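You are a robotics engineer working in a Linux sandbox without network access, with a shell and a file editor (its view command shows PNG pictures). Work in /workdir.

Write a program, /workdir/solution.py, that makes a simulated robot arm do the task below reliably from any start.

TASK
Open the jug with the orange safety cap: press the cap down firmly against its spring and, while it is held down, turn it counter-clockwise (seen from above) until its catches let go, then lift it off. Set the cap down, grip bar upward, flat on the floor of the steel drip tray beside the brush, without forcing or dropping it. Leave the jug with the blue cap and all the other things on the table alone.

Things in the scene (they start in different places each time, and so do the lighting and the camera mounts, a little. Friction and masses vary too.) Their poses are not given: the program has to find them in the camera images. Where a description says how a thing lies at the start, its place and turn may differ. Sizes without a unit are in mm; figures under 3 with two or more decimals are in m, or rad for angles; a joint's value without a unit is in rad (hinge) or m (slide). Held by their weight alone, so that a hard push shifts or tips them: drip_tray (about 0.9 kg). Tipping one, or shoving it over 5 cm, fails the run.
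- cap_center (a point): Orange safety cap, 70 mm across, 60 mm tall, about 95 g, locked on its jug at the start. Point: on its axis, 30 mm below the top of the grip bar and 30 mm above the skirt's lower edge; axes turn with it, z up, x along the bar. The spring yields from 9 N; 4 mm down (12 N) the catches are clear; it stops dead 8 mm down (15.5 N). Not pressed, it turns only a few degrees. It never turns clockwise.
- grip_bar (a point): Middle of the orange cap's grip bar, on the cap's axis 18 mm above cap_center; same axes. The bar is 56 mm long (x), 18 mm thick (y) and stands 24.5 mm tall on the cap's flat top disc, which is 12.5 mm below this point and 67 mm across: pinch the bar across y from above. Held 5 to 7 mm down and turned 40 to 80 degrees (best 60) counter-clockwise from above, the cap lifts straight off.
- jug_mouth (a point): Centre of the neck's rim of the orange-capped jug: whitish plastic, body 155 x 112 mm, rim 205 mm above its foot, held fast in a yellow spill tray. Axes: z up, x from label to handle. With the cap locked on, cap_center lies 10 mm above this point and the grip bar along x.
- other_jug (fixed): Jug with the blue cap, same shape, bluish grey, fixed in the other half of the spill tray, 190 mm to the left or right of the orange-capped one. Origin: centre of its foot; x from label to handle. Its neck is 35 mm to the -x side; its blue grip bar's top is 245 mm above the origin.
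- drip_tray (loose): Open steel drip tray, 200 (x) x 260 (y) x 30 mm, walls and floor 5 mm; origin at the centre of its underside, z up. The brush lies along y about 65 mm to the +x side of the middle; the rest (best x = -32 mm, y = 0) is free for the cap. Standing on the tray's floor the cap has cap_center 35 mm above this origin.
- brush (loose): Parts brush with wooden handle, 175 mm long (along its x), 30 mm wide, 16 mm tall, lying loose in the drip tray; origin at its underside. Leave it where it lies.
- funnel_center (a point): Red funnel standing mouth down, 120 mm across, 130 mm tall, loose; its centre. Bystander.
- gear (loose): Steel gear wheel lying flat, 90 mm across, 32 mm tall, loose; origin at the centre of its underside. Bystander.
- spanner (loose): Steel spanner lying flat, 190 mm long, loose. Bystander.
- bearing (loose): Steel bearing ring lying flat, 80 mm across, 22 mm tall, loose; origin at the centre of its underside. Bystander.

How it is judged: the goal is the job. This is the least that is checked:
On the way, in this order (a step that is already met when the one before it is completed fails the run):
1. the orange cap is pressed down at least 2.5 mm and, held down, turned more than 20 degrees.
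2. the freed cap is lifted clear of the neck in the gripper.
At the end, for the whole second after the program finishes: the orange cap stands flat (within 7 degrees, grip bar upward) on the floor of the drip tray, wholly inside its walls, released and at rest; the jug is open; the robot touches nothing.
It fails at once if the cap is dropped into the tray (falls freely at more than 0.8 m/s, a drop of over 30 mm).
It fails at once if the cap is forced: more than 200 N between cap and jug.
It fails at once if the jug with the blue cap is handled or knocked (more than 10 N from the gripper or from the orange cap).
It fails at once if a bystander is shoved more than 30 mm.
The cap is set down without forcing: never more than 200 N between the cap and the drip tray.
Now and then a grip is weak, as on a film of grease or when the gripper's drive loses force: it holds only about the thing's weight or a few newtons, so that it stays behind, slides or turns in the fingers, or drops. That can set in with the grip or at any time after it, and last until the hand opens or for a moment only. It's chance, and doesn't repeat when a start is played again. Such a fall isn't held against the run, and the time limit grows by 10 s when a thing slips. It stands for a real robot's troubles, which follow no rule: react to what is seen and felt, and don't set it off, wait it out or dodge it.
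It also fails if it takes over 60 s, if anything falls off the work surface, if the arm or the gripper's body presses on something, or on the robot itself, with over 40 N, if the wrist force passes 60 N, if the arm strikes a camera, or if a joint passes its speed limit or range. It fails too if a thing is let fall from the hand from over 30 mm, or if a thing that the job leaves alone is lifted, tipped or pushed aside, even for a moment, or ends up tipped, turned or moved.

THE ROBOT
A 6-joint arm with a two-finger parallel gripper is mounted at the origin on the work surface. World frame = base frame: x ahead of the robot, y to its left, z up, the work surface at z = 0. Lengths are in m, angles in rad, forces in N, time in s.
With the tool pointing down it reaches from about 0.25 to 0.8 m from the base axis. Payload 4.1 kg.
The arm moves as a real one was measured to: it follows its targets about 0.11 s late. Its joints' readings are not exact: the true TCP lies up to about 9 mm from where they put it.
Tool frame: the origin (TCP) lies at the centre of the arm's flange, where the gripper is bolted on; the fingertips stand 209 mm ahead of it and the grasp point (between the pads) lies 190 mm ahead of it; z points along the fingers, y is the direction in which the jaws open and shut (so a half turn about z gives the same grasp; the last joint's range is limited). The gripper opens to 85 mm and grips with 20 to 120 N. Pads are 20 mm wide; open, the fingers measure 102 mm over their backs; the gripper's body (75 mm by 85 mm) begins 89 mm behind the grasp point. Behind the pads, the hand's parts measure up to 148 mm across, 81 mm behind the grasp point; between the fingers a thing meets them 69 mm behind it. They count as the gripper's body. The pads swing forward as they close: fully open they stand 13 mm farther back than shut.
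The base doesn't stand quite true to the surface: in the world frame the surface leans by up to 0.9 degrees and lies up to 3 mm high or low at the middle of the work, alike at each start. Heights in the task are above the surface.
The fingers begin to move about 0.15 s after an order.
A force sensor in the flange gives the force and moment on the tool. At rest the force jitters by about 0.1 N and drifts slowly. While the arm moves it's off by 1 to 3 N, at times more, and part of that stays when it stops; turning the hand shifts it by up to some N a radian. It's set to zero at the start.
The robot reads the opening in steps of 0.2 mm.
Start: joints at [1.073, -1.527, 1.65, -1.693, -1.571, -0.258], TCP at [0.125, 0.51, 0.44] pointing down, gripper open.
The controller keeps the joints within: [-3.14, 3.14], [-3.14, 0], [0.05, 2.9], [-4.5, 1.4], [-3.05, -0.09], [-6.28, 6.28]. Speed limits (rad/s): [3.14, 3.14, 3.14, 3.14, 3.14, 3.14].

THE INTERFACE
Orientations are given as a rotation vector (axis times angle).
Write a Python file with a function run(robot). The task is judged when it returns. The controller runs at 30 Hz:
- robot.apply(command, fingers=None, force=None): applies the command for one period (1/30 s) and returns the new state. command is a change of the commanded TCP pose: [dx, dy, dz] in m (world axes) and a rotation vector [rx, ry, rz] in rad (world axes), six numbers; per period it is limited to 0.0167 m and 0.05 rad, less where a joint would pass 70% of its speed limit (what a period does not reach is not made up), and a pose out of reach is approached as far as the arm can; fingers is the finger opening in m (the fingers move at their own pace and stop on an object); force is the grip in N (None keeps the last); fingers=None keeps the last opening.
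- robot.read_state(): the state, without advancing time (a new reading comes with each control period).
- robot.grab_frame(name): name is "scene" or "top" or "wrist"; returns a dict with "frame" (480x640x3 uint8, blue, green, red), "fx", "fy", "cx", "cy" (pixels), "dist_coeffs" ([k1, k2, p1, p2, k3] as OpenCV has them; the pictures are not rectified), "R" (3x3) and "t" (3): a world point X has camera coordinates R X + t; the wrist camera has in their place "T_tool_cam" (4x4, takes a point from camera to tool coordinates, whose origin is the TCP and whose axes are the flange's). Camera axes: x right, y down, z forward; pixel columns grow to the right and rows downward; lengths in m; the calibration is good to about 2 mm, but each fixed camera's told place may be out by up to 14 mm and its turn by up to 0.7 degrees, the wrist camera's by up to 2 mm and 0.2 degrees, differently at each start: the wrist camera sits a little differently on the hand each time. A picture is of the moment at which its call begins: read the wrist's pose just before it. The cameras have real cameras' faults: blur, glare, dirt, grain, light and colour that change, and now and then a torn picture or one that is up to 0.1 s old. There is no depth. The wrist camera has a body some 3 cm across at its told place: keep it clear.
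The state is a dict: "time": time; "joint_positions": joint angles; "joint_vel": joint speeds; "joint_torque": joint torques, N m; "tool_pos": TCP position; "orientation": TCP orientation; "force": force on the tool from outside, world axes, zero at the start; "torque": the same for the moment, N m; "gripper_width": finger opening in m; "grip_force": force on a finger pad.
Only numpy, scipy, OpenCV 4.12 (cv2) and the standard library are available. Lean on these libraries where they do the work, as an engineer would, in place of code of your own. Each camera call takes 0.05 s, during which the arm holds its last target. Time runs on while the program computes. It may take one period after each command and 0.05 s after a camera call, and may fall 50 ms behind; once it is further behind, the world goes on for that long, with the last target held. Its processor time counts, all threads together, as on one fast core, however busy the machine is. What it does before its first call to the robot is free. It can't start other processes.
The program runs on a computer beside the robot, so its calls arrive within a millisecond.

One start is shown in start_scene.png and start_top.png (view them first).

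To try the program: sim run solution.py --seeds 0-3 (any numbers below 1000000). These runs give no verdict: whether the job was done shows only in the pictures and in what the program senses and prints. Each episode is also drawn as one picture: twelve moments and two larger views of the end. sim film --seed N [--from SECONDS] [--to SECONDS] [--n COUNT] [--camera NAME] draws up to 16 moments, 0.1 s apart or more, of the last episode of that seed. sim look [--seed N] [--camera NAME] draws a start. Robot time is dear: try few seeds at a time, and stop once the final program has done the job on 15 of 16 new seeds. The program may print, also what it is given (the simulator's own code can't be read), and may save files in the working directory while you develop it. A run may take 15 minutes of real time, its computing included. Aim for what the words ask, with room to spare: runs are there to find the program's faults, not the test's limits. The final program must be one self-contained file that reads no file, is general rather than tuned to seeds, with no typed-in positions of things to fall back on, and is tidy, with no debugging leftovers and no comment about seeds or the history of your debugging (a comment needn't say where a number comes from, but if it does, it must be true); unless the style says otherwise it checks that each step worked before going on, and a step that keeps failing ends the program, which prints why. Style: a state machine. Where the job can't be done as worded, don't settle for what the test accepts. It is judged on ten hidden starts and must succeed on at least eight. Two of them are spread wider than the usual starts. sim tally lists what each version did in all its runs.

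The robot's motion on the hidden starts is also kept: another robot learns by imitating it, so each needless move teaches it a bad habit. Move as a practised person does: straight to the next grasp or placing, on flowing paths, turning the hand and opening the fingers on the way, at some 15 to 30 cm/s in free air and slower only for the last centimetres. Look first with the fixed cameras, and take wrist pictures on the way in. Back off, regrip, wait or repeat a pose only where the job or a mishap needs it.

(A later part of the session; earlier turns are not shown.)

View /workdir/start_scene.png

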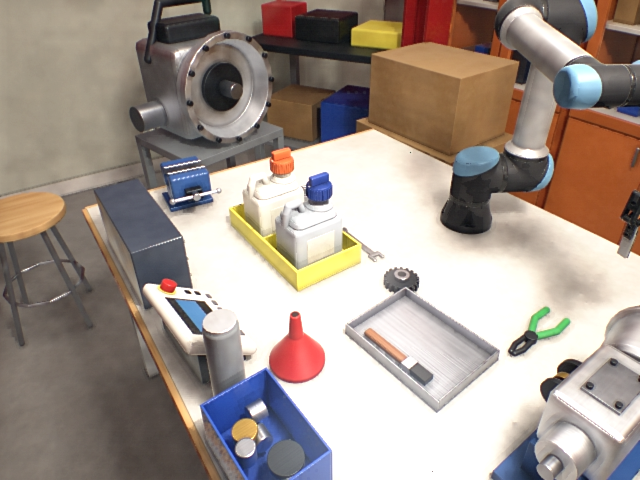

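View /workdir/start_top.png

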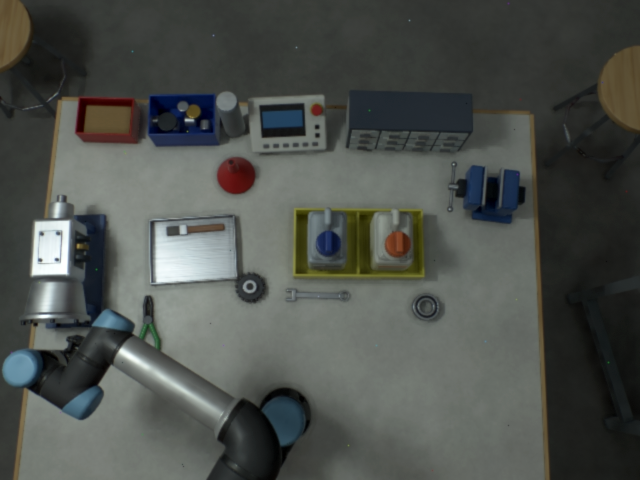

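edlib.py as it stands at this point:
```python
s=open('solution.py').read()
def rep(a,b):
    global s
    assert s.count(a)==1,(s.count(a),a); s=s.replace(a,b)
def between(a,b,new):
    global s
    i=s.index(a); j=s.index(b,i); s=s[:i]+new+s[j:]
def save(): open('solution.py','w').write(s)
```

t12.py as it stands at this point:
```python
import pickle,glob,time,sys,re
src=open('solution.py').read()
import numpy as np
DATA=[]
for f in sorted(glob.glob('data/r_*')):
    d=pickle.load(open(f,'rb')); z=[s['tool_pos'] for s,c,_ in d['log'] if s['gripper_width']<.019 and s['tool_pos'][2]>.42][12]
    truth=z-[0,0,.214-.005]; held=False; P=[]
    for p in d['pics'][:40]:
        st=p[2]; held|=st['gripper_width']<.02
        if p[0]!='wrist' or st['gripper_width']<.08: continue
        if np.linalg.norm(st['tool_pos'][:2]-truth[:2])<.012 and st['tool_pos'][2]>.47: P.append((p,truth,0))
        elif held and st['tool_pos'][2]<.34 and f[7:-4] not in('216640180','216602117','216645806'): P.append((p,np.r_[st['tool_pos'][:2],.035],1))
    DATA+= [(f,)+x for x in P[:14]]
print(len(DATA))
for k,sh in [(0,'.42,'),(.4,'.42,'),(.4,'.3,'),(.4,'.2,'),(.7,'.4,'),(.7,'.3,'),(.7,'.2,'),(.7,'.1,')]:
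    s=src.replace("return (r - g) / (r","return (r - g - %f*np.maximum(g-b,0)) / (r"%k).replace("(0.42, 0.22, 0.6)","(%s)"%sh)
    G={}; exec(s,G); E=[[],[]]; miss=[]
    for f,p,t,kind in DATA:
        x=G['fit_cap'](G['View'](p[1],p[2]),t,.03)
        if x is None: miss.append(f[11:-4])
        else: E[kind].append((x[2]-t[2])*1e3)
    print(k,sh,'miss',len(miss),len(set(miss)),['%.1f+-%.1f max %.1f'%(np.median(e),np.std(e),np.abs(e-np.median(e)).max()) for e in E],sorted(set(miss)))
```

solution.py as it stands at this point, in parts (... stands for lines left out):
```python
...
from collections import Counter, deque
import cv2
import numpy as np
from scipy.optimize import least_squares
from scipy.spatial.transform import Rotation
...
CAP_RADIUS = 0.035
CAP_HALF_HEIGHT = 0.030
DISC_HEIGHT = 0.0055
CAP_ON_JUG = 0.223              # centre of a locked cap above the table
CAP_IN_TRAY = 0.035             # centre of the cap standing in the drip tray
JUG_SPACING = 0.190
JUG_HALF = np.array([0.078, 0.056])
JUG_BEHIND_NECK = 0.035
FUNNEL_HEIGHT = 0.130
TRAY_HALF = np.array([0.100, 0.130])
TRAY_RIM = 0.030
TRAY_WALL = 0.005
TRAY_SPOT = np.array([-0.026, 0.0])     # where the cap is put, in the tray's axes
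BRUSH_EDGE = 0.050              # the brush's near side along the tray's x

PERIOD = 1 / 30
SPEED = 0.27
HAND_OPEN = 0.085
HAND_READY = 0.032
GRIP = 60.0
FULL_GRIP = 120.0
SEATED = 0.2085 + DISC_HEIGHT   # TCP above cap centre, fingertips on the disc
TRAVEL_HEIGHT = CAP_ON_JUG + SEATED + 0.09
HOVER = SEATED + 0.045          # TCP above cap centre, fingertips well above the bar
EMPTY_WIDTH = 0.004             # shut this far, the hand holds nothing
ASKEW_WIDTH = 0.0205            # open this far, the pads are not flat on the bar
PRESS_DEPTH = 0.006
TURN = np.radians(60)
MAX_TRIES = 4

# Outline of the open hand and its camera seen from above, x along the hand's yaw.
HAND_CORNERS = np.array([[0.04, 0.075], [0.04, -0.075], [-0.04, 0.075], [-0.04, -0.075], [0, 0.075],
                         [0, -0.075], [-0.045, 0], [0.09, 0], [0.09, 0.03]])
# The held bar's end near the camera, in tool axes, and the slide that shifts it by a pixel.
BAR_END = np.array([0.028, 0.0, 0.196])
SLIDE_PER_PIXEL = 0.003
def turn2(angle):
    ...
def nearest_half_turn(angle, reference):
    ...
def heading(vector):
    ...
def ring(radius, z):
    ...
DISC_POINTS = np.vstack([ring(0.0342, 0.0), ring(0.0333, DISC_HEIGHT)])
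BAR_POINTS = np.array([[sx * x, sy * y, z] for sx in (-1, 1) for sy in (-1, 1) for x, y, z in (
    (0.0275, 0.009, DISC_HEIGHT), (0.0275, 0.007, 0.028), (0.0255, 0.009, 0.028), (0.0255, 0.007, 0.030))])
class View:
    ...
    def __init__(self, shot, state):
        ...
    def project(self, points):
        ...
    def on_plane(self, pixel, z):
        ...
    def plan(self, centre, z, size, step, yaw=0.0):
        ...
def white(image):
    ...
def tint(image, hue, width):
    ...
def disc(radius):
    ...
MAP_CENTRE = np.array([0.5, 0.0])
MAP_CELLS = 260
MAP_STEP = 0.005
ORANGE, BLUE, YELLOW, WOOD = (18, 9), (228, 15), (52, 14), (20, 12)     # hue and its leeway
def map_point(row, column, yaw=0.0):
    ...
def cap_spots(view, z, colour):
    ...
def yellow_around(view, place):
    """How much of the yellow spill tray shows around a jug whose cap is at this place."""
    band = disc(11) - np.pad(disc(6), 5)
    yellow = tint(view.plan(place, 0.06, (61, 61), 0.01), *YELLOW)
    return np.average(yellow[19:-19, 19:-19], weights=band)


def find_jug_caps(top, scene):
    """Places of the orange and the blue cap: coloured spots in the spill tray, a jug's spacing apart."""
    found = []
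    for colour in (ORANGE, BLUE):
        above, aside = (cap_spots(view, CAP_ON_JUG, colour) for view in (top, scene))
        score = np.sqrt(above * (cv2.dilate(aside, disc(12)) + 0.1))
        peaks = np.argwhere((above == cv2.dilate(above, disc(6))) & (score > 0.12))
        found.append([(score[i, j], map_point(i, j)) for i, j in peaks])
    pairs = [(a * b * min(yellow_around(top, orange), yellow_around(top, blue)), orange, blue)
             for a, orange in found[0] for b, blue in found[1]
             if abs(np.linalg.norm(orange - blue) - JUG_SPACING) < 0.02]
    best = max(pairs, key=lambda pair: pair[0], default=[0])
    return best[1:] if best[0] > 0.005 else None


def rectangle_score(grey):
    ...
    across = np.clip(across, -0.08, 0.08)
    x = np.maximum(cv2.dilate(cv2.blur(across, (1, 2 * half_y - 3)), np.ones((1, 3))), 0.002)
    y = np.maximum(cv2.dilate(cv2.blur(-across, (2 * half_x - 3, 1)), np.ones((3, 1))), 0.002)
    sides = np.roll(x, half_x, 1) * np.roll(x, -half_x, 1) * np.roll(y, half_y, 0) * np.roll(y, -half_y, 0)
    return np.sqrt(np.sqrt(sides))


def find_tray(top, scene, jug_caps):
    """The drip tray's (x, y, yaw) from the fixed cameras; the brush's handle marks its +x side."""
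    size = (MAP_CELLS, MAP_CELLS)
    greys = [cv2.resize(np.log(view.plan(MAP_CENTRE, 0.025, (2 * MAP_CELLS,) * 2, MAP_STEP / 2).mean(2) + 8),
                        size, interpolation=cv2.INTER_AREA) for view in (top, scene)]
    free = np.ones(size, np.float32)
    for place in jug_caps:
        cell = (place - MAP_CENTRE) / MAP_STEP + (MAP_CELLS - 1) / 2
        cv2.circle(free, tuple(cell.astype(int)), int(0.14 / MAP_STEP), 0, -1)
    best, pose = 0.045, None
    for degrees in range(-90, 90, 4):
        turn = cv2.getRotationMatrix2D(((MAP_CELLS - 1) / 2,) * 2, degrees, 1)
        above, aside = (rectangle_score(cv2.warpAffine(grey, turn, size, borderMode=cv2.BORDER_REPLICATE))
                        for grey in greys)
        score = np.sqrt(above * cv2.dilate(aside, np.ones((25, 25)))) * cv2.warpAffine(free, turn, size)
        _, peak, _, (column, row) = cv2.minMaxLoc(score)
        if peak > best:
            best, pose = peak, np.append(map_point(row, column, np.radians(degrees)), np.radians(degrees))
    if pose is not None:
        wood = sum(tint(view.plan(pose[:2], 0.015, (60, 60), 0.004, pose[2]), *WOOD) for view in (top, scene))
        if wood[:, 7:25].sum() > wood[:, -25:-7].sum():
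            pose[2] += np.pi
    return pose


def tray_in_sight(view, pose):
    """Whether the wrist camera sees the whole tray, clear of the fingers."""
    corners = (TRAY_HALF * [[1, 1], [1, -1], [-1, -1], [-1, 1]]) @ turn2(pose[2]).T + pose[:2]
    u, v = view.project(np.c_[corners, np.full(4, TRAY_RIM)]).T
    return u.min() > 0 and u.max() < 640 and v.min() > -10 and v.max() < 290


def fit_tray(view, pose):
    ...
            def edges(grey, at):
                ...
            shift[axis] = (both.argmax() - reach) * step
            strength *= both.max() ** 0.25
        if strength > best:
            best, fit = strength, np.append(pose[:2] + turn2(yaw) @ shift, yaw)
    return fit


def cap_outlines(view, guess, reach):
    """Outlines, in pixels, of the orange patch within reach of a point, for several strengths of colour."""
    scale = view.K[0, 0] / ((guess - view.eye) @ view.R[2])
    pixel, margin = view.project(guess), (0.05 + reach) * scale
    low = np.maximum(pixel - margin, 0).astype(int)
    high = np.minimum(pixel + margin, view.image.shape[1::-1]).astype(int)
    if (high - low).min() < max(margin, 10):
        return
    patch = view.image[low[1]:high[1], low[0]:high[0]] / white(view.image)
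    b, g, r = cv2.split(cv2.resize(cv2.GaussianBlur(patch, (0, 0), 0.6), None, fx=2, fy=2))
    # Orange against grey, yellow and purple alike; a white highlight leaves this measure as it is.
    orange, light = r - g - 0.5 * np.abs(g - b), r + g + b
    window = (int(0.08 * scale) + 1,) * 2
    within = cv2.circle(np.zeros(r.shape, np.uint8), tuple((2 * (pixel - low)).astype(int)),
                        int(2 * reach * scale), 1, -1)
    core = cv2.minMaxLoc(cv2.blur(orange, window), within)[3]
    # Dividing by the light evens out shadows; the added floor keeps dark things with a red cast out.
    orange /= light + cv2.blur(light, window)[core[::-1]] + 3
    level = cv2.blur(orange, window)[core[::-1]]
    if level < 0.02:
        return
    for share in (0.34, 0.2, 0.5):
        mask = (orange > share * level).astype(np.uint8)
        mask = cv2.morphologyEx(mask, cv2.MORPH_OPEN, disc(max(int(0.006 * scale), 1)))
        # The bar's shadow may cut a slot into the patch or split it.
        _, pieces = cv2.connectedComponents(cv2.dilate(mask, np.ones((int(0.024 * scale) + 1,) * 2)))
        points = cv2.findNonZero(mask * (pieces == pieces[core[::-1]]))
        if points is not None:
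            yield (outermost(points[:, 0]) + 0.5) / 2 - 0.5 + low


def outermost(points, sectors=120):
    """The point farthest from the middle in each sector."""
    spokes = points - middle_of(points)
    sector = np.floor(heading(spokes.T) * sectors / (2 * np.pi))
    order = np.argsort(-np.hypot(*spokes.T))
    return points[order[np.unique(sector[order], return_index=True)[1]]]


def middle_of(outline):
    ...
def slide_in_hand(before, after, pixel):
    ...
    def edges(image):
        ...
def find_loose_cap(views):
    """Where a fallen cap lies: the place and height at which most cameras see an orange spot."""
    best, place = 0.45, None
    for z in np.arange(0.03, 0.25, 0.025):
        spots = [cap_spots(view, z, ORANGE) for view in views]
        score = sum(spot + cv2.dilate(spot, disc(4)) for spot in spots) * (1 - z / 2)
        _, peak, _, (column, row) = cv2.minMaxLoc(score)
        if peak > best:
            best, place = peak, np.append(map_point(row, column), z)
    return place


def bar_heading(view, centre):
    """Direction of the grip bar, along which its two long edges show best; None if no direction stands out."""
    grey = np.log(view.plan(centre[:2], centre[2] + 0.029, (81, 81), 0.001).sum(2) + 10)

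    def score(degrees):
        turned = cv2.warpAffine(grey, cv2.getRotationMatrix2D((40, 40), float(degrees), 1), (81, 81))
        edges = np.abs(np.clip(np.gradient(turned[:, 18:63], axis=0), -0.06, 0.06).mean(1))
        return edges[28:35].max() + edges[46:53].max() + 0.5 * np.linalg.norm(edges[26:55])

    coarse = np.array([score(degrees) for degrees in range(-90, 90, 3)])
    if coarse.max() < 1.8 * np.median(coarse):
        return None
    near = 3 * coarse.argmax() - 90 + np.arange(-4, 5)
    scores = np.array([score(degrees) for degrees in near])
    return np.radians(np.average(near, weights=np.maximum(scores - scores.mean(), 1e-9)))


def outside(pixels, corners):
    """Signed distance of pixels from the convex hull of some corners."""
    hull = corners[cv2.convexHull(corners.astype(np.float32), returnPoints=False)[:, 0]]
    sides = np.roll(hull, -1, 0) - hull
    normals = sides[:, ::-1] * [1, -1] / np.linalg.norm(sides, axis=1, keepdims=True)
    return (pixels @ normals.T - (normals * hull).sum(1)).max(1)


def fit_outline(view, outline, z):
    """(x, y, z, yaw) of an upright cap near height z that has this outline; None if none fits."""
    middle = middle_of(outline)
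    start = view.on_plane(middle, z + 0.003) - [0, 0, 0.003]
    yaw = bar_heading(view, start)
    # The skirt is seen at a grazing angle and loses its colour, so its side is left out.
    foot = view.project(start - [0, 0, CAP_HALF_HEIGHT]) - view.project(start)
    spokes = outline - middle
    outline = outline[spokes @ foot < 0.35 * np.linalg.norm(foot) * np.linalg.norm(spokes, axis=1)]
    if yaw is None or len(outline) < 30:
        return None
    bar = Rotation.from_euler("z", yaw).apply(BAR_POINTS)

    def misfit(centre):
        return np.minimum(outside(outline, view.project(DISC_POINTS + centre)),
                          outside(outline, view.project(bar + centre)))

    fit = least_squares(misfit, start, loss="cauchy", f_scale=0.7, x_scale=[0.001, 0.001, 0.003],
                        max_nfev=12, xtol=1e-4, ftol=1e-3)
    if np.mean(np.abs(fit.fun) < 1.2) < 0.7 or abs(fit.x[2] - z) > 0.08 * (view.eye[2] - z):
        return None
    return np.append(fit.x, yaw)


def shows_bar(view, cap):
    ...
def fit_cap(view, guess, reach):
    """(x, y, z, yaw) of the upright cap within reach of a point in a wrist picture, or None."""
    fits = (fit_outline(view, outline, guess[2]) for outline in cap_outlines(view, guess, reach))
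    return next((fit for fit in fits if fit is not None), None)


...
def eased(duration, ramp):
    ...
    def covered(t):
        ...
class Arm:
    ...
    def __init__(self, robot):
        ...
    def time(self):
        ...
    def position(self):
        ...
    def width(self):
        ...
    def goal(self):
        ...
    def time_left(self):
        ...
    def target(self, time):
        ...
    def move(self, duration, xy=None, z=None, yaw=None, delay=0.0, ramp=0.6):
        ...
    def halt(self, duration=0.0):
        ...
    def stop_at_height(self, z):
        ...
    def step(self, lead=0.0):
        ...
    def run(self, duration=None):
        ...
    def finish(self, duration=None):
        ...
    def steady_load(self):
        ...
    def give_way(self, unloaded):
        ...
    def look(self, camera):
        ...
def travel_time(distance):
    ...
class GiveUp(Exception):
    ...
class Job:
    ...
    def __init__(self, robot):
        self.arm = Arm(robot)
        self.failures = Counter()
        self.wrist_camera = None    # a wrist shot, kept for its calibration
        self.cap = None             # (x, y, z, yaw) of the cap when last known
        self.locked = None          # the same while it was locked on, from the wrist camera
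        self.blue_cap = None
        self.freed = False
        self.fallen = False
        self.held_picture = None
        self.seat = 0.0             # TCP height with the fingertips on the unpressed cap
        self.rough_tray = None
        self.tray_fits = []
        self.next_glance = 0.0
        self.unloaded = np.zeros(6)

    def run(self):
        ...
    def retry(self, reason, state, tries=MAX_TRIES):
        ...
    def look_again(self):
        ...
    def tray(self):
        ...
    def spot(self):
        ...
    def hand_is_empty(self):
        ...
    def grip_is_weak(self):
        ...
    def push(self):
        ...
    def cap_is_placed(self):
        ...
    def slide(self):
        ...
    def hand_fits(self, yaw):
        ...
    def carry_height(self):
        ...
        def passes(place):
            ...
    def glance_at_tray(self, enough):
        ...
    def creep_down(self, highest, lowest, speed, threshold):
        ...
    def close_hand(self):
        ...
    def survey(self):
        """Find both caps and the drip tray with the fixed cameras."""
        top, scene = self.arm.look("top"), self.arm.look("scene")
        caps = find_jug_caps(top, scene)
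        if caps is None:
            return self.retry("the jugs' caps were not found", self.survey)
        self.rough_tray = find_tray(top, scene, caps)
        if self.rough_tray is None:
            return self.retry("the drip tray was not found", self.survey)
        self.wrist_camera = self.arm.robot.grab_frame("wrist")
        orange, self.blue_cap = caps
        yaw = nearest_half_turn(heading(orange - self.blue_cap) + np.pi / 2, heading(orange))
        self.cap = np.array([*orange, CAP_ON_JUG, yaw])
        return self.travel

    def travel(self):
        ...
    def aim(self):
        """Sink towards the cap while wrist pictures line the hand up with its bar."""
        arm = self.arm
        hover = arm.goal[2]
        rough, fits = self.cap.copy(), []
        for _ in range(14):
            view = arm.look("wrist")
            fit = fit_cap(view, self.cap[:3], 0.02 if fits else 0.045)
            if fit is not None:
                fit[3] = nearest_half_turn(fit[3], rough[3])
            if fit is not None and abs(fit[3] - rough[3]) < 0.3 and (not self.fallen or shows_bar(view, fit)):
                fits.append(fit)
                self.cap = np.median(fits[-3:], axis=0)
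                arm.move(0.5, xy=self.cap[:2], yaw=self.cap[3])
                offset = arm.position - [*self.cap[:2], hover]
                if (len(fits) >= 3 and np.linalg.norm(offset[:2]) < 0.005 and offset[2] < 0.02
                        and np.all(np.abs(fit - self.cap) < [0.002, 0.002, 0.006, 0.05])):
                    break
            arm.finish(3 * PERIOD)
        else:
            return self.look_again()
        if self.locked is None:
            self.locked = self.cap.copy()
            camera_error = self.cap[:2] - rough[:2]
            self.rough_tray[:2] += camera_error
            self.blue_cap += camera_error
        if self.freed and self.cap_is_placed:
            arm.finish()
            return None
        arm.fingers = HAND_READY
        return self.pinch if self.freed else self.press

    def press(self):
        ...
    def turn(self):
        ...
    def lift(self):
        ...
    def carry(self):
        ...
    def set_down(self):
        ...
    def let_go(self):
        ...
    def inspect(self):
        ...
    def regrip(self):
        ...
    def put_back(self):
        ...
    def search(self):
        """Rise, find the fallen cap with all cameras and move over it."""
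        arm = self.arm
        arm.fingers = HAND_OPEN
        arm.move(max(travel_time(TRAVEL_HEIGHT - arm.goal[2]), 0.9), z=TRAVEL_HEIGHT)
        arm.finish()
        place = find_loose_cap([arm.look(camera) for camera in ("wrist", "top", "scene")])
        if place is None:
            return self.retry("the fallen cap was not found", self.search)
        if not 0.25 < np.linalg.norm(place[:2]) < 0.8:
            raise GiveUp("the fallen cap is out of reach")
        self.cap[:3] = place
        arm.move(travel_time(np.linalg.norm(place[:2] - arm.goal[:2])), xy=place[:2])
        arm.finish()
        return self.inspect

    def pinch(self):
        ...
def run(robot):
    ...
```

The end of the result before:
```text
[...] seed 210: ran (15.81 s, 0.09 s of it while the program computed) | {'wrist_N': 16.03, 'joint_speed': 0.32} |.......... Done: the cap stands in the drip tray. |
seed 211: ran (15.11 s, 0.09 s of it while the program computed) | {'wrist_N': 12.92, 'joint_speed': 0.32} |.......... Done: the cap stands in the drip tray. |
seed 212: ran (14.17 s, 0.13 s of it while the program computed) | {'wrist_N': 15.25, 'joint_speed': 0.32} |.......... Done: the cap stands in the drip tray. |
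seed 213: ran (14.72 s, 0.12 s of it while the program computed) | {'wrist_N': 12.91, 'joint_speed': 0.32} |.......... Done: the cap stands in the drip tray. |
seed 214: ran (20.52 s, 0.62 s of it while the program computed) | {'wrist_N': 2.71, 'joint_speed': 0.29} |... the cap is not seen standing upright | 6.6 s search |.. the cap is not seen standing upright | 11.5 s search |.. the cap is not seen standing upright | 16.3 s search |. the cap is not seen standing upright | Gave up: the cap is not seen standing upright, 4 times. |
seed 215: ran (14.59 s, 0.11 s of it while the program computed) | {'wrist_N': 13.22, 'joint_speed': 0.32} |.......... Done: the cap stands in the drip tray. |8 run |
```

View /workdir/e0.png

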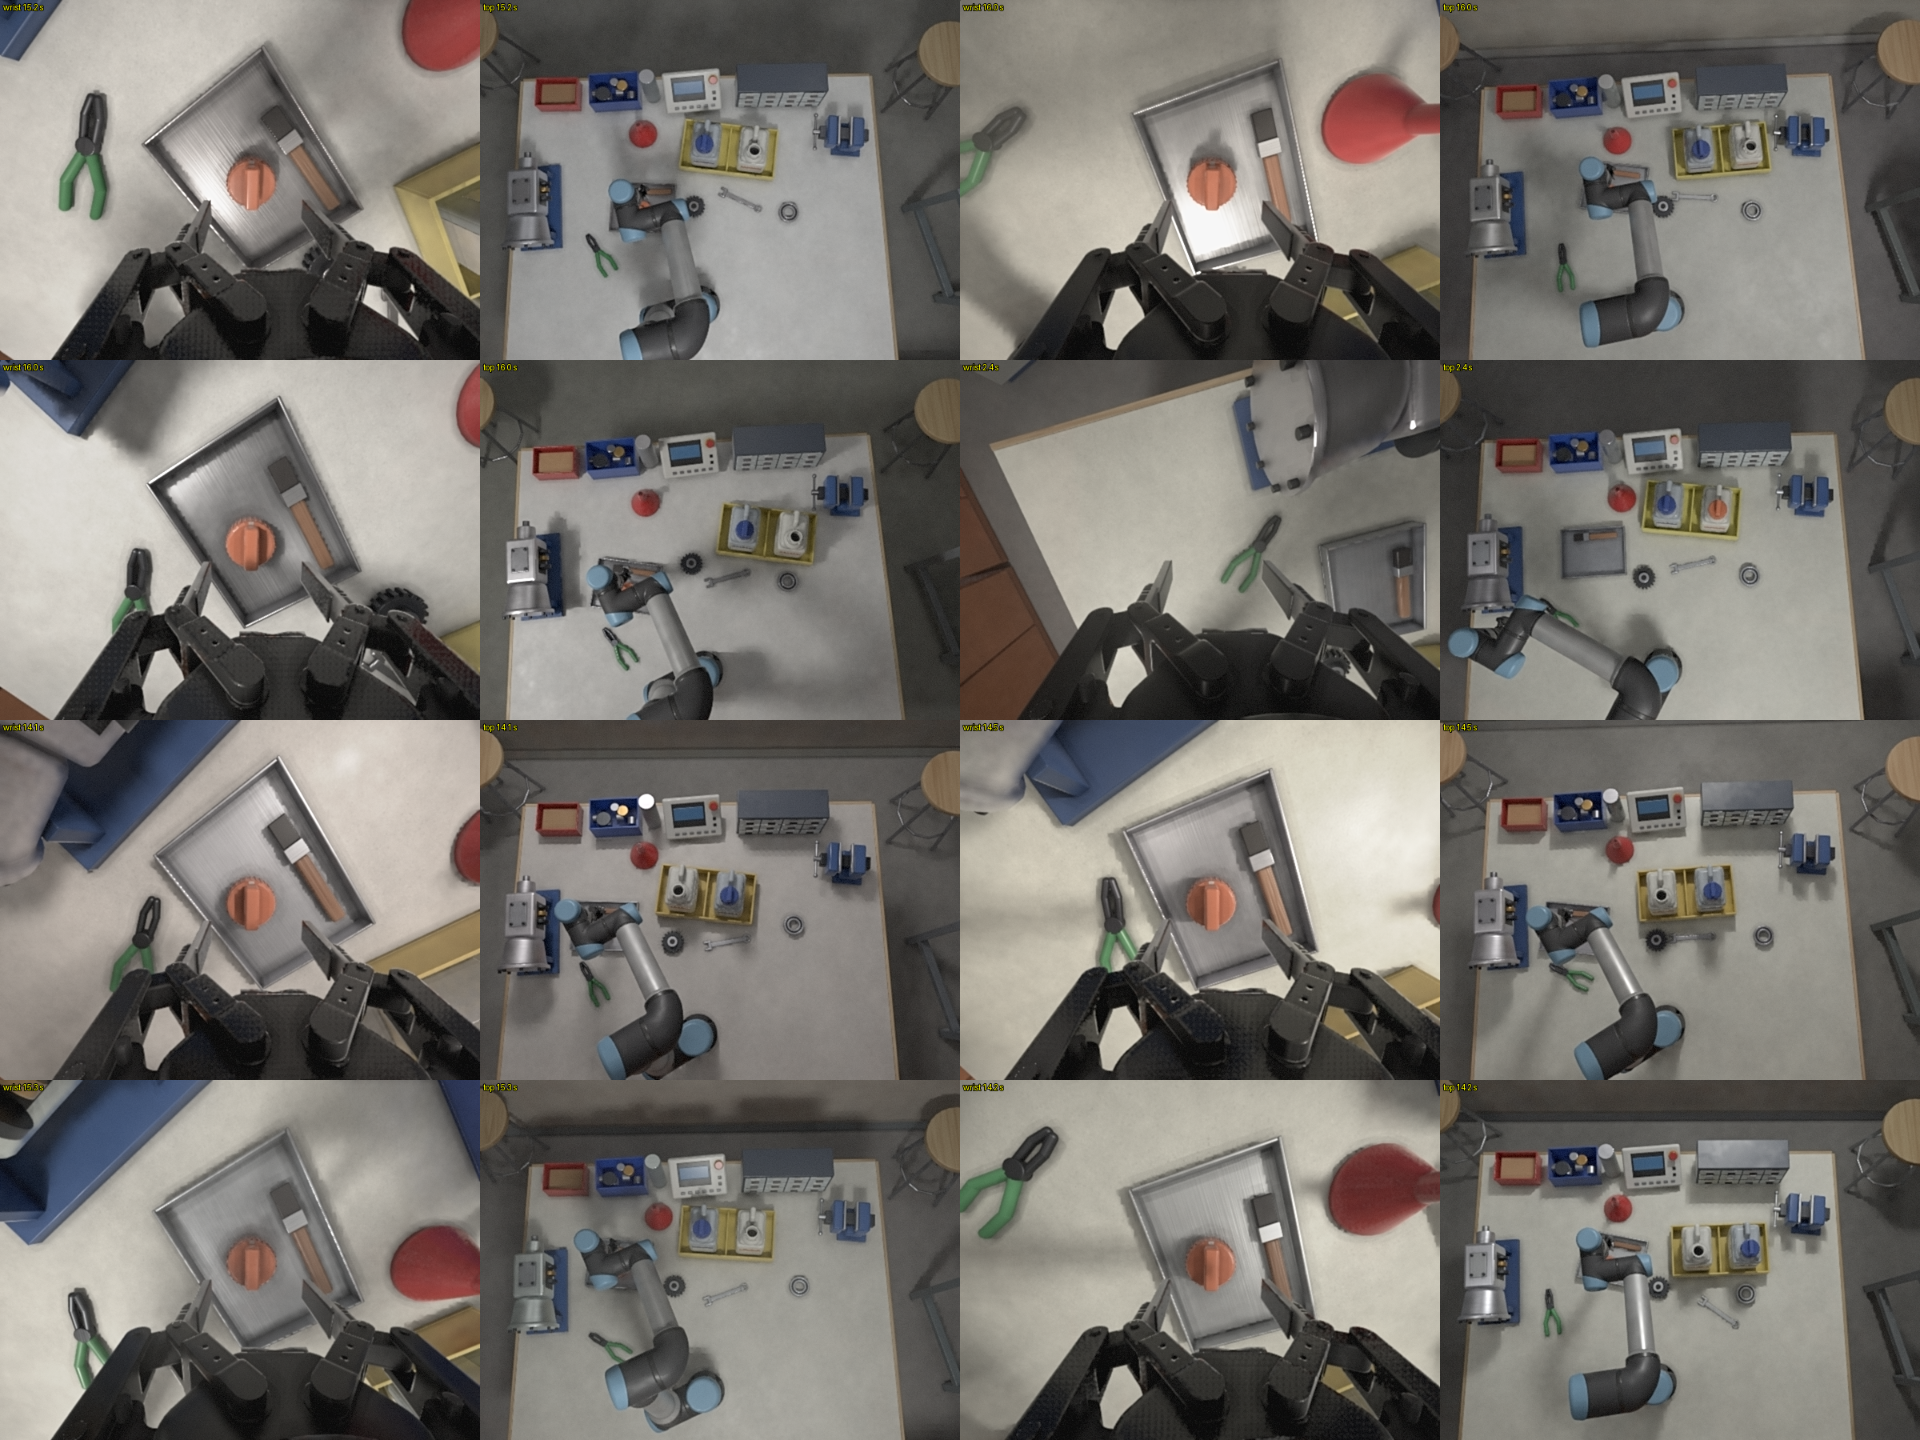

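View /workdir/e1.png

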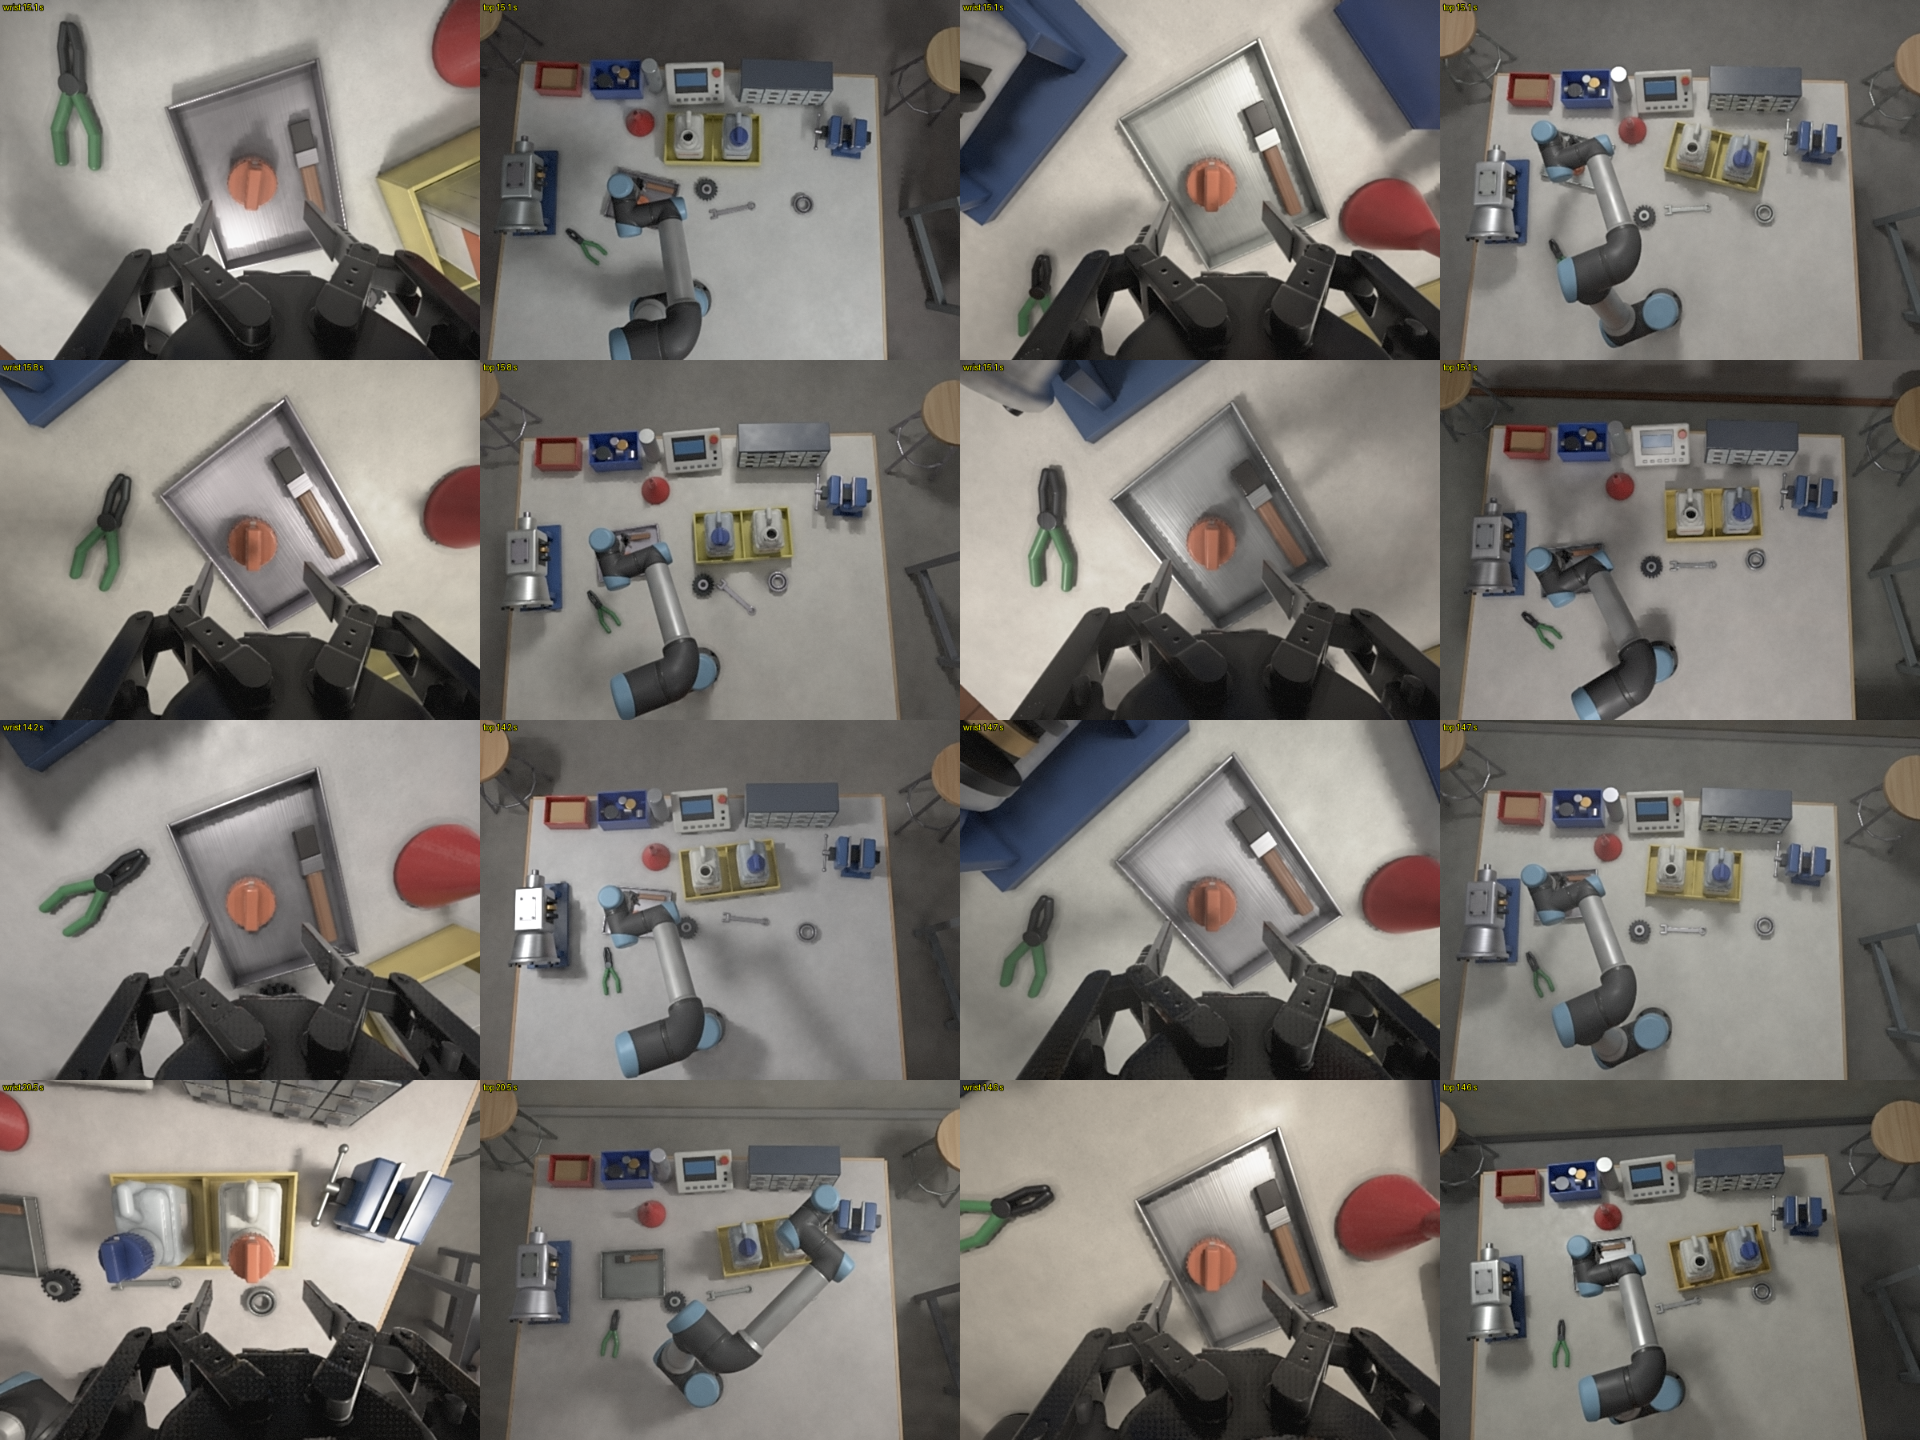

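```bash
cd /workdir; sed 's/MAX_TRIES = 4/MAX_TRIES = 1/' solution.py | cat - dbg.py > dev.py; sim run dev.py --seeds 203,214 > o2.txt; grep pkl o2.txt; cat > t18.py <<'E'
import pickle,sys,cv2,numpy as np
s=open('solution.py').read()
s=s.replace("    if np.mean(np.abs(fit.fun) < 1.2)","    print('  inl',np.mean(np.abs(fit.fun) < 1.2),fit.x[2]-z)\n    if np.mean(np.abs(fit.fun) < 1.2)").replace("    if coarse.max() <","    print('  bar',coarse.max()/np.median(coarse))\n    if coarse.max() <").replace("    if level <","    print('level',level)\n    if level <")
s=s.replace("        if peak > best:\n            best, pose","        if peak>.03: print(degrees,peak,above[row,column],map_point(row, column, np.radians(degrees)))\n        if peak > best:\n            best, pose")
G={}; exec(s,G); d=pickle.load(open(sys.argv[1],'rb')); a,b=[G['View'](p[1],p[2]) for p in d['pics'][:2]]; G['find_tray'](a,b,G['find_jug_caps'](a,b))
r0=np.hstack([a.image,b.image,d['pics'][-3][1]['frame']])
d=pickle.load(open(sys.argv[2],'rb')); r=[]
W=[p for p in d['pics'] if p[0]=='wrist' and p[2]['time']>4]
for p in (W[1],W[5],W[-1]):
    v=G['View'](p[1],p[2]); t=np.r_[p[2]['tool_pos'][:2],.223]; print(G['fit_cap'](v,t,.04))
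    c=p[1]['frame'][170:290,260:420].astype(float); print(c.max()); c=cv2.resize(np.clip(c*240/np.percentile(c,99),0,255).astype(np.uint8),(640,480),interpolation=cv2.INTER_CUBIC)
    for o,col in zip(G['cap_outlines'](v,t,.04),[(0,255,0),(255,0,0),(255,255,255)]):
        for q in o: cv2.circle(c,tuple(((q-[260,170]+.5)*4).astype(int)),1,col,-1)
    r.append(c)
cv2.imwrite('m.png',np.vstack([r0,np.hstack(r)]))
E
python3 t18.py $(grep -o "/workdir/data.*pkl" o2.txt)
```

View /workdir/m.png

```text
    /workdir/data/r_218174758.pkl
    /workdir/data/r_218188019.pkl
2 0.03493153303861618 0.063196704 [0.88078376 0.05582317]
6 0.03016178123652935 0.03532343 [ 0.67486211 -0.58743999]
10 0.030591636896133423 0.040686034 [ 0.67602159 -0.58075718]
level 0.10893752
  bar 1.6056337
  bar 1.4492388
  bar 3.473433
  inl 0.7162162162162162 -0.028967020418374595
None
255.0
level 0.10893752
level 0.10526736
  bar 1.7260901
  bar 1.2526513
  bar 1.7729131
None
255.0
level 0.10526736
level 0.1056178
  bar 1.7253003
  bar 1.2621628
  bar 1.6945488
None
255.0
level 0.1056178
```

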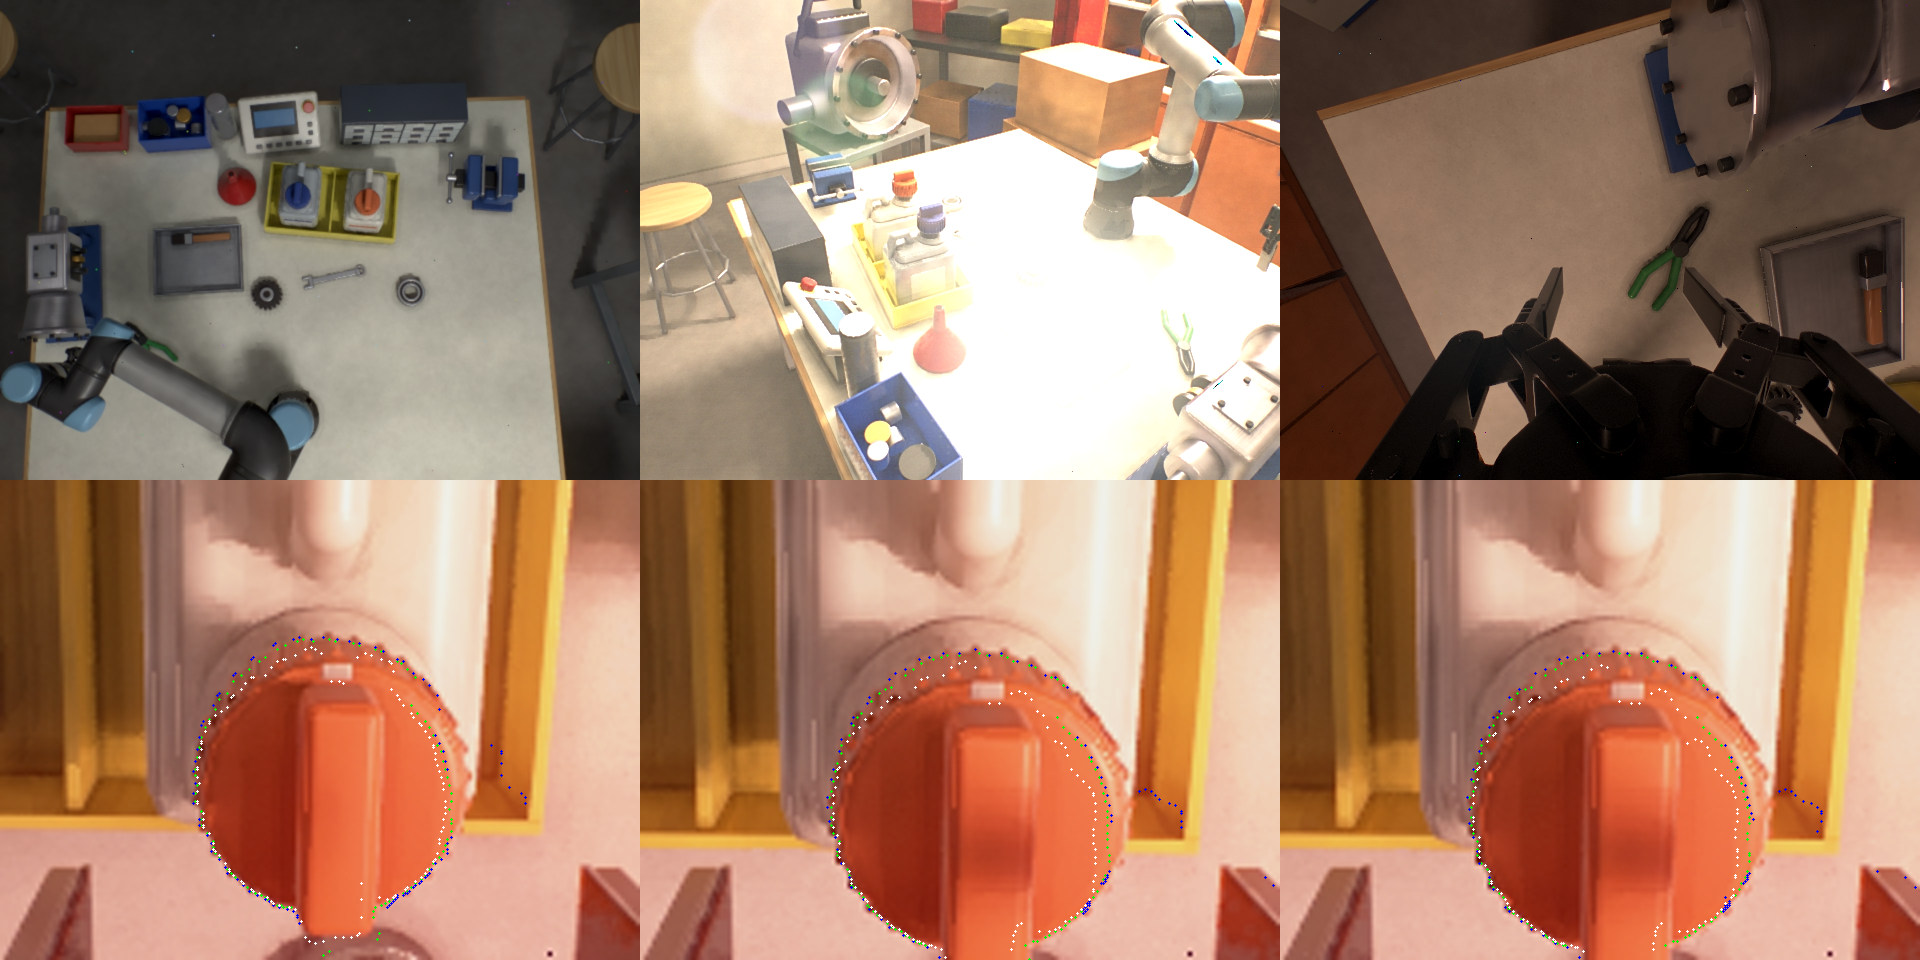

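```bash
cd /workdir; cp solution.py v_prev.py; cat > ed15.py <<'E'
from edlib import *
between("def find_tray","def tray_in_sight",'''def find_tray(main, other, jug_caps):
    """The drip tray's (x, y, yaw) in one fixed camera, backed by the other; the brush marks its +x side."""
    size = (MAP_CELLS, MAP_CELLS)
    greys = [cv2.resize(np.log(view.plan(MAP_CENTRE, 0.025, (2 * MAP_CELLS,) * 2, MAP_STEP / 2).mean(2) + 8),
                        size, interpolation=cv2.INTER_AREA) for view in (main, other)]
    free = np.zeros(size, np.float32)
    for place, radius, value in [(np.zeros(2), REACH[1], 1), (np.zeros(2), REACH[0], 0)] + [(p, 0.14, 0) for p in jug_caps]:
        cell = (place - MAP_CENTRE) / MAP_STEP + (MAP_CELLS - 1) / 2
        cv2.circle(free, tuple(cell.astype(int)), int(radius / MAP_STEP), value, -1)
    candidates = []
    for degrees in range(-90, 90, 4):
        turn = cv2.getRotationMatrix2D(((MAP_CELLS - 1) / 2,) * 2, degrees, 1)
        seen, backed = (rectangle_score(cv2.warpAffine(grey, turn, size, borderMode=cv2.BORDER_REPLICATE))
                        for grey in greys)
        score = seen * (1 + 10 * cv2.dilate(backed, np.ones((25, 25)))) * cv2.warpAffine(free, turn, size)
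        _, peak, _, (column, row) = cv2.minMaxLoc(score)
        candidates.append((peak, map_point(row, column, np.radians(degrees)), np.radians(degrees)))
    peak, place, yaw = max(candidates, key=lambda candidate: candidate[0])
    wood = sum(tint(view.plan(place, 0.015, (100, 100), 0.004, yaw), *WOOD)[25:75, 25:75] for view in (main, other))
    behind, ahead = wood[:, 2:20].sum(), wood[:, -20:-2].sum()
    DBG.append((peak, behind, ahead))
    return np.append(place, yaw if ahead > behind else yaw + np.pi) if peak > 0.05 else None


''')
rep("SPEED = 0.27\n","SPEED = 0.27\nREACH = (0.25, 0.8)\n")
rep("if not 0.25 < np.linalg.norm(place[:2]) < 0.8:","if not REACH[0] < np.linalg.norm(place[:2]) < REACH[1]:")
rep("MAX_TRIES = 4\n","MAX_TRIES = 4\nDBG=[]\n")
save()
E
python3 ed15.py 2>&1 | tail -3 | cut -c1-300; cat > t19.py <<'E'
import pickle,glob,copy,numpy as np
from solution import *
import v_prev
np.set_printoptions(precision=0,suppress=True)
R={k:[] for k in('both','top','scene')}; C={k:[] for k in R}; seen=set()
for f in sorted(glob.glob('data/r_*')):
    d=pickle.load(open(f,'rb')); a,b=[View(p[1],p[2]) for p in d['pics'][:2]]
    if a.eye.tobytes() in seen: continue
    seen.add(a.eye.tobytes())
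    c=find_jug_caps(a,b); ref=v_prev.find_tray(a,b,c)
    def w(v): u=copy.copy(v); u.image=v.image*0+255; return u
    for k,(m,o) in dict(both=(a,b),top=(a,w(b)),scene=(b,w(a))).items():
        t=find_tray(m,o,c); cc=find_jug_caps(m,o)
        if ref is None: print('ref none',k,t if t is None else t*[1e3,1e3,57],DBG[-1]); continue
        R[k].append((999 if t is None else np.linalg.norm(t[:2]-ref[:2])*1e3, 0 if t is None else abs(t[2]-ref[2])*57,DBG[-1][0]*1e3))
        C[k].append(999 if cc is None else max(np.linalg.norm(cc[i]-c[i]) for i in (0,1))*1e3)
for k in R:
    r=np.array(R[k]); print(k,len(r),'pos',np.sort(r[:,0])[-8:],'yaw',np.sort(r[:,1])[-5:],'peak',np.sort(r[:,2])[:4],'caps',np.sort(C[k])[[len(r)//2,*range(-10,0)]])
E
python3 t19.py
```

```text
ref none both [447. 301.   2.] (0.08123354613780975, np.float32(0.0), np.float32(73.196266))
ref none top [452. 301.   2.] (0.08101114630699158, np.float32(0.0), np.float32(73.080505))
ref none scene None (0.02919810265302658, np.float32(2.2374902), np.float32(0.6057265))
both 54 pos [0. 0. 0. 0. 2. 2. 6. 8.] yaw [0. 4. 4. 4. 4.] peak [114. 116. 117. 121.] caps [0. 0. 0. 0. 0. 0. 0. 0. 0. 0. 0.]
top 54 pos [ 5.  5.  5.  6.  7.  8.  9. 15.] yaw [4. 4. 4. 4. 4.] peak [66. 68. 69. 70.] caps [  0.   0.   0.   0.   0.   0.   0.   0.   0.   0. 999.]
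scene 54 pos [39. 40. 40. 43. 47. 56. 57. 71.] yaw [4. 4. 4. 4. 4.] peak [70. 71. 74. 75.] caps [999. 999. 999. 999. 999. 999. 999. 999. 999. 999. 999.]
```

```bash
cd /workdir; cat > t20.py <<'E'
import pickle,glob,copy,numpy as np
from solution import *
np.set_printoptions(precision=2,suppress=True,linewidth=200)
seen=set(); W=[]
for f in sorted(glob.glob('data/r_*')):
    d=pickle.load(open(f,'rb')); a,b=[View(p[1],p[2]) for p in d['pics'][:2]]
    if a.eye.tobytes() in seen: continue
    seen.add(a.eye.tobytes()); c=find_jug_caps(a,b)
    def w(v): u=copy.copy(v); u.image=v.image*0+255; return u
    find_tray(a,w(b),c); find_tray(b,w(a),c); W.append([DBG[-2][2]-DBG[-2][1],DBG[-1][2]-DBG[-1][1]])
    if len(seen)>12: continue
    P=[];o=[]
    for col,p in zip((ORANGE,BLUE),c):
        m=cap_spots(b,CAP_ON_JUG,col); j,i=((p-MAP_CENTRE)/MAP_STEP+129.5).astype(int); s=m[i-14:i+15,j-14:j+15]; r,k=np.unravel_index(s.argmax(),s.shape); q=map_point(i-14+r,j-14+k); P.append(q); o+=[s.max(),yellow_around(b,q)]
    print(np.array(o),(P[0]-c[0])*1e3,(P[1]-c[1])*1e3,np.linalg.norm(P[0]-P[1]))
print(np.sort(W,0)[:6].T)
E
python3 t20.py
```

```text
[0.52 0.21 0.46 0.  ] [ 0. 25.] [-35. -25.] 0.2466779276708802
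[0.51 0.05 0.46 0.07] [35. 65.] [0. 5.] 0.13756816492197604
[0.52 0.12 0.42 0.15] [55. 50.] [40.  0.] 0.14577379737113252
[0.46 0.05 0.39 0.23] [10. 70.] [ 5. 65.] 0.18248287590894657
[0.51 0.1  0.31 0.01] [ -5. -30.] [15.  0.] 0.1557241150239744
[0.55 0.08 0.48 0.26] [30. 25.] [30. 25.] 0.185
[0.52 0.03 0.47 0.11] [  5. -10.] [10. -5.] 0.19525624189766638
[0.52 0.27 0.48 0.07] [10. 60.] [ 5. 65.] 0.18110770276274832
[0.52 0.27 0.46 0.  ] [30. 55.] [-10. -20.] 0.2692582403567252
[0.55 0.3  0.27 0.08] [40. 50.] [30. 45.] 0.19557607215607947
[0.54 0.09 0.5  0.  ] [-20.   0.] [-25. -10.] 0.196596032513375
[0.38 0.08 0.31 0.  ] [-5. -5.] [ -5. -15.] 0.19729419656948857
[[36.02 43.27 44.03 45.23 46.56 48.51]
 [-1.63  1.93  7.98 21.33 25.23 38.27]]
```

```bash
cd /workdir; cat > ed16.py <<'E'
from edlib import *
rep("DBG=[]\n","")
between("    DBG.append((peak","def tray_in_sight",'''    if peak < 0.05 or abs(ahead - behind) < 10:
        return None
    return np.append(place, yaw if ahead > behind else yaw + np.pi)


''')
rep('''    for place, radius, value in [(np.zeros(2), REACH[1], 1), (np.zeros(2), REACH[0], 0)] + [(p, 0.14, 0) for p in jug_caps]:
''','''    base = np.zeros(2)
    for place, radius, value in [(base, REACH[1], 1), (base, REACH[0], 0), *((cap, 0.14, 0) for cap in jug_caps)]:
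''')
rep('''        self.rough_tray = find_tray(top, scene, caps)
''','''        self.rough_tray = find_tray(top, scene, caps)
        self.tray_from_top = self.rough_tray is not None
        if not self.tray_from_top:
            self.rough_tray = find_tray(scene, top, caps)
''')
rep("        self.tray_fits = []\n","        self.tray_from_top = False\n        self.tray_fits = []\n")
rep('''            self.rough_tray[:2] += camera_error
            self.blue_cap += camera_error
''','''            self.blue_cap += camera_error
            if self.tray_from_top:
                self.rough_tray[:2] += camera_error
''')
between("    for share in (0.34","def outermost",'''
    def outline_of(mask):
        mask = cv2.morphologyEx(mask.astype(np.uint8), cv2.MORPH_OPEN, disc(max(int(0.006 * scale), 1)))
        # The bar's shadow may cut a slot into the patch or split it.
        _, pieces = cv2.connectedComponents(cv2.dilate(mask, np.ones((int(0.024 * scale) + 1,) * 2)))
        points = cv2.findNonZero(mask * (pieces == pieces[core[::-1]]))
        return [] if points is None else [(outermost(points[:, 0]) + 0.5) / 2 - 0.5 + low]

    first = outline_of(orange > 0.34 * level)
    if ORDER[0]: yield from first
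    for outline in (first if ORDER[1] else []):
        grown = grow_patch(view.image[low[1]:high[1], low[0]:high[0]], orange[::2, ::2] > 0.5 * level,
                           middle_of(outline) - low, CAP_RADIUS * scale)
        yield from outline_of(cv2.resize(grown, None, fx=2, fy=2) > 0.5)
    for share in (0.2, 0.5) if ORDER[2] else ():
        yield from outline_of(orange > share * level)


def grow_patch(image, sure, middle, radius):
    """The cap's pixels by colours learnt from this very picture, for light that no fixed rule copes with."""
    distance = np.hypot(*(np.indices(sure.shape)[::-1] - middle[:, None, None]))
    labels = np.select([sure & (distance < 0.9 * radius), distance < 1.05 * radius, distance < 1.4 * radius],
                       [cv2.GC_FGD, cv2.GC_PR_FGD, cv2.GC_PR_BGD], cv2.GC_BGD).astype(np.uint8)
    cv2.grabCut(np.ascontiguousarray(image), labels, None, None, None, 2, cv2.GC_INIT_WITH_MASK)
    return np.isin(labels, (cv2.GC_FGD, cv2.GC_PR_FGD)).astype(np.float32)


''')
rep("MAX_TRIES = 4\n","MAX_TRIES = 4\nORDER=[1,1,1]\n")
between("def bar_heading","def outside",'''def bar_heading(view, centre):
    """Direction of the grip bar: the one along which its two long edges show best."""
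    grey = np.log(view.plan(centre[:2], centre[2] + 0.029, (81, 81), 0.001).sum(2) + 10)

    def score(degrees):
        turned = cv2.warpAffine(grey, cv2.getRotationMatrix2D((40, 40), float(degrees), 1), (81, 81))
        edges = np.abs(np.clip(np.gradient(turned[:, 18:63], axis=0), -0.06, 0.06).mean(1))
        return edges[26:37].max() + edges[44:55].max() + 0.5 * np.linalg.norm(edges[26:55])

    near = max(range(-90, 90, 3), key=score) + np.arange(-4, 5)
    scores = np.array([score(degrees) for degrees in near])
    return np.radians(np.average(near, weights=np.maximum(scores - scores.mean(), 1e-9)))


''')
rep("if yaw is None or len(outline) < 30","if len(outline) < 30")
save()
E
python3 ed16.py 2>&1 | tail -3 | cut -c1-300; cat > t21.py <<'E'
exec(open('t12.py').read().split('for k,sh')[0].replace("glob.glob('data/r_*'))","f for f in glob.glob('data/r_*') if f[7:-4] not in('218174758','218188019','217840720','217818888','217797195'))"))
d=pickle.load(open('data/r_218188019.pkl','rb'))
X=[p for p in d['pics'] if p[0]=='wrist' and p[2]['time']>3.8]
G={}; exec(src,G)
for o in ([1,0,0],[0,1,0],[1,1,1]):
    G['ORDER'][:]=o; E=[[],[]]; miss=[]; T=time.process_time(); Y={}
    for f,p,t,kind in DATA:
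        x=G['fit_cap'](G['View'](p[1],p[2]),t,.03)
        if x is None: miss.append(f[11:-4])
        else: E[kind].append((x[2]-t[2])*1e3); Y.setdefault((f,kind),[]).append(x)
    print(o,'miss',len(miss),set(miss),['%.1f+-%.1f max %.1f'%(np.median(e),np.std(e),np.abs(e-np.median(e)).max()) for e in E],(time.process_time()-T)/len(DATA))
    print(' yawspread',np.sort([np.ptp(np.array(y)[:3,3])*57 for k,y in Y.items() if k[1]==0]).round(1)[-5:])
    for p in X[:16:2]:
        x=G['fit_cap'](G['View'](p[1],p[2]),np.r_[p[2]['tool_pos'][:2],.223],.04); print('    ',None if x is None else (x*[1e3,1e3,1e3,57]).round(1))
E
python3 t21.py
```

```text
354
[1, 0, 0] miss 5 {'25213', '58512'} ['-0.7+-2.0 max 6.3', '-0.1+-2.9 max 8.1'] 0.03164013306497175
 yawspread [ 1.2  1.4  1.8  3.6 11.7]
     None
     None
     None
     None
     None
     None
     None
     None
[0, 1, 0] miss 5 {'56199', '25213', '58512'} ['-0.9+-2.2 max 9.2', '-3.9+-2.2 max 7.5'] 0.06694342544632768
 yawspread [ 1.2  1.3  1.7  3.6 11.9]
     None
     None
     [ 548.8 -336.9  227.9    8.9]
     None
     None
     None
     None
     None
[1, 1, 1] miss 0 set() ['-0.8+-2.0 max 6.3', '-0.1+-2.9 max 8.1'] 0.03052081049152542
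 yawspread [1.2 1.2 1.4 1.8 3.6]
     None
     None
     [ 548.8 -336.9  227.8    8.9]
     None
     None
     None
     None
     None
```

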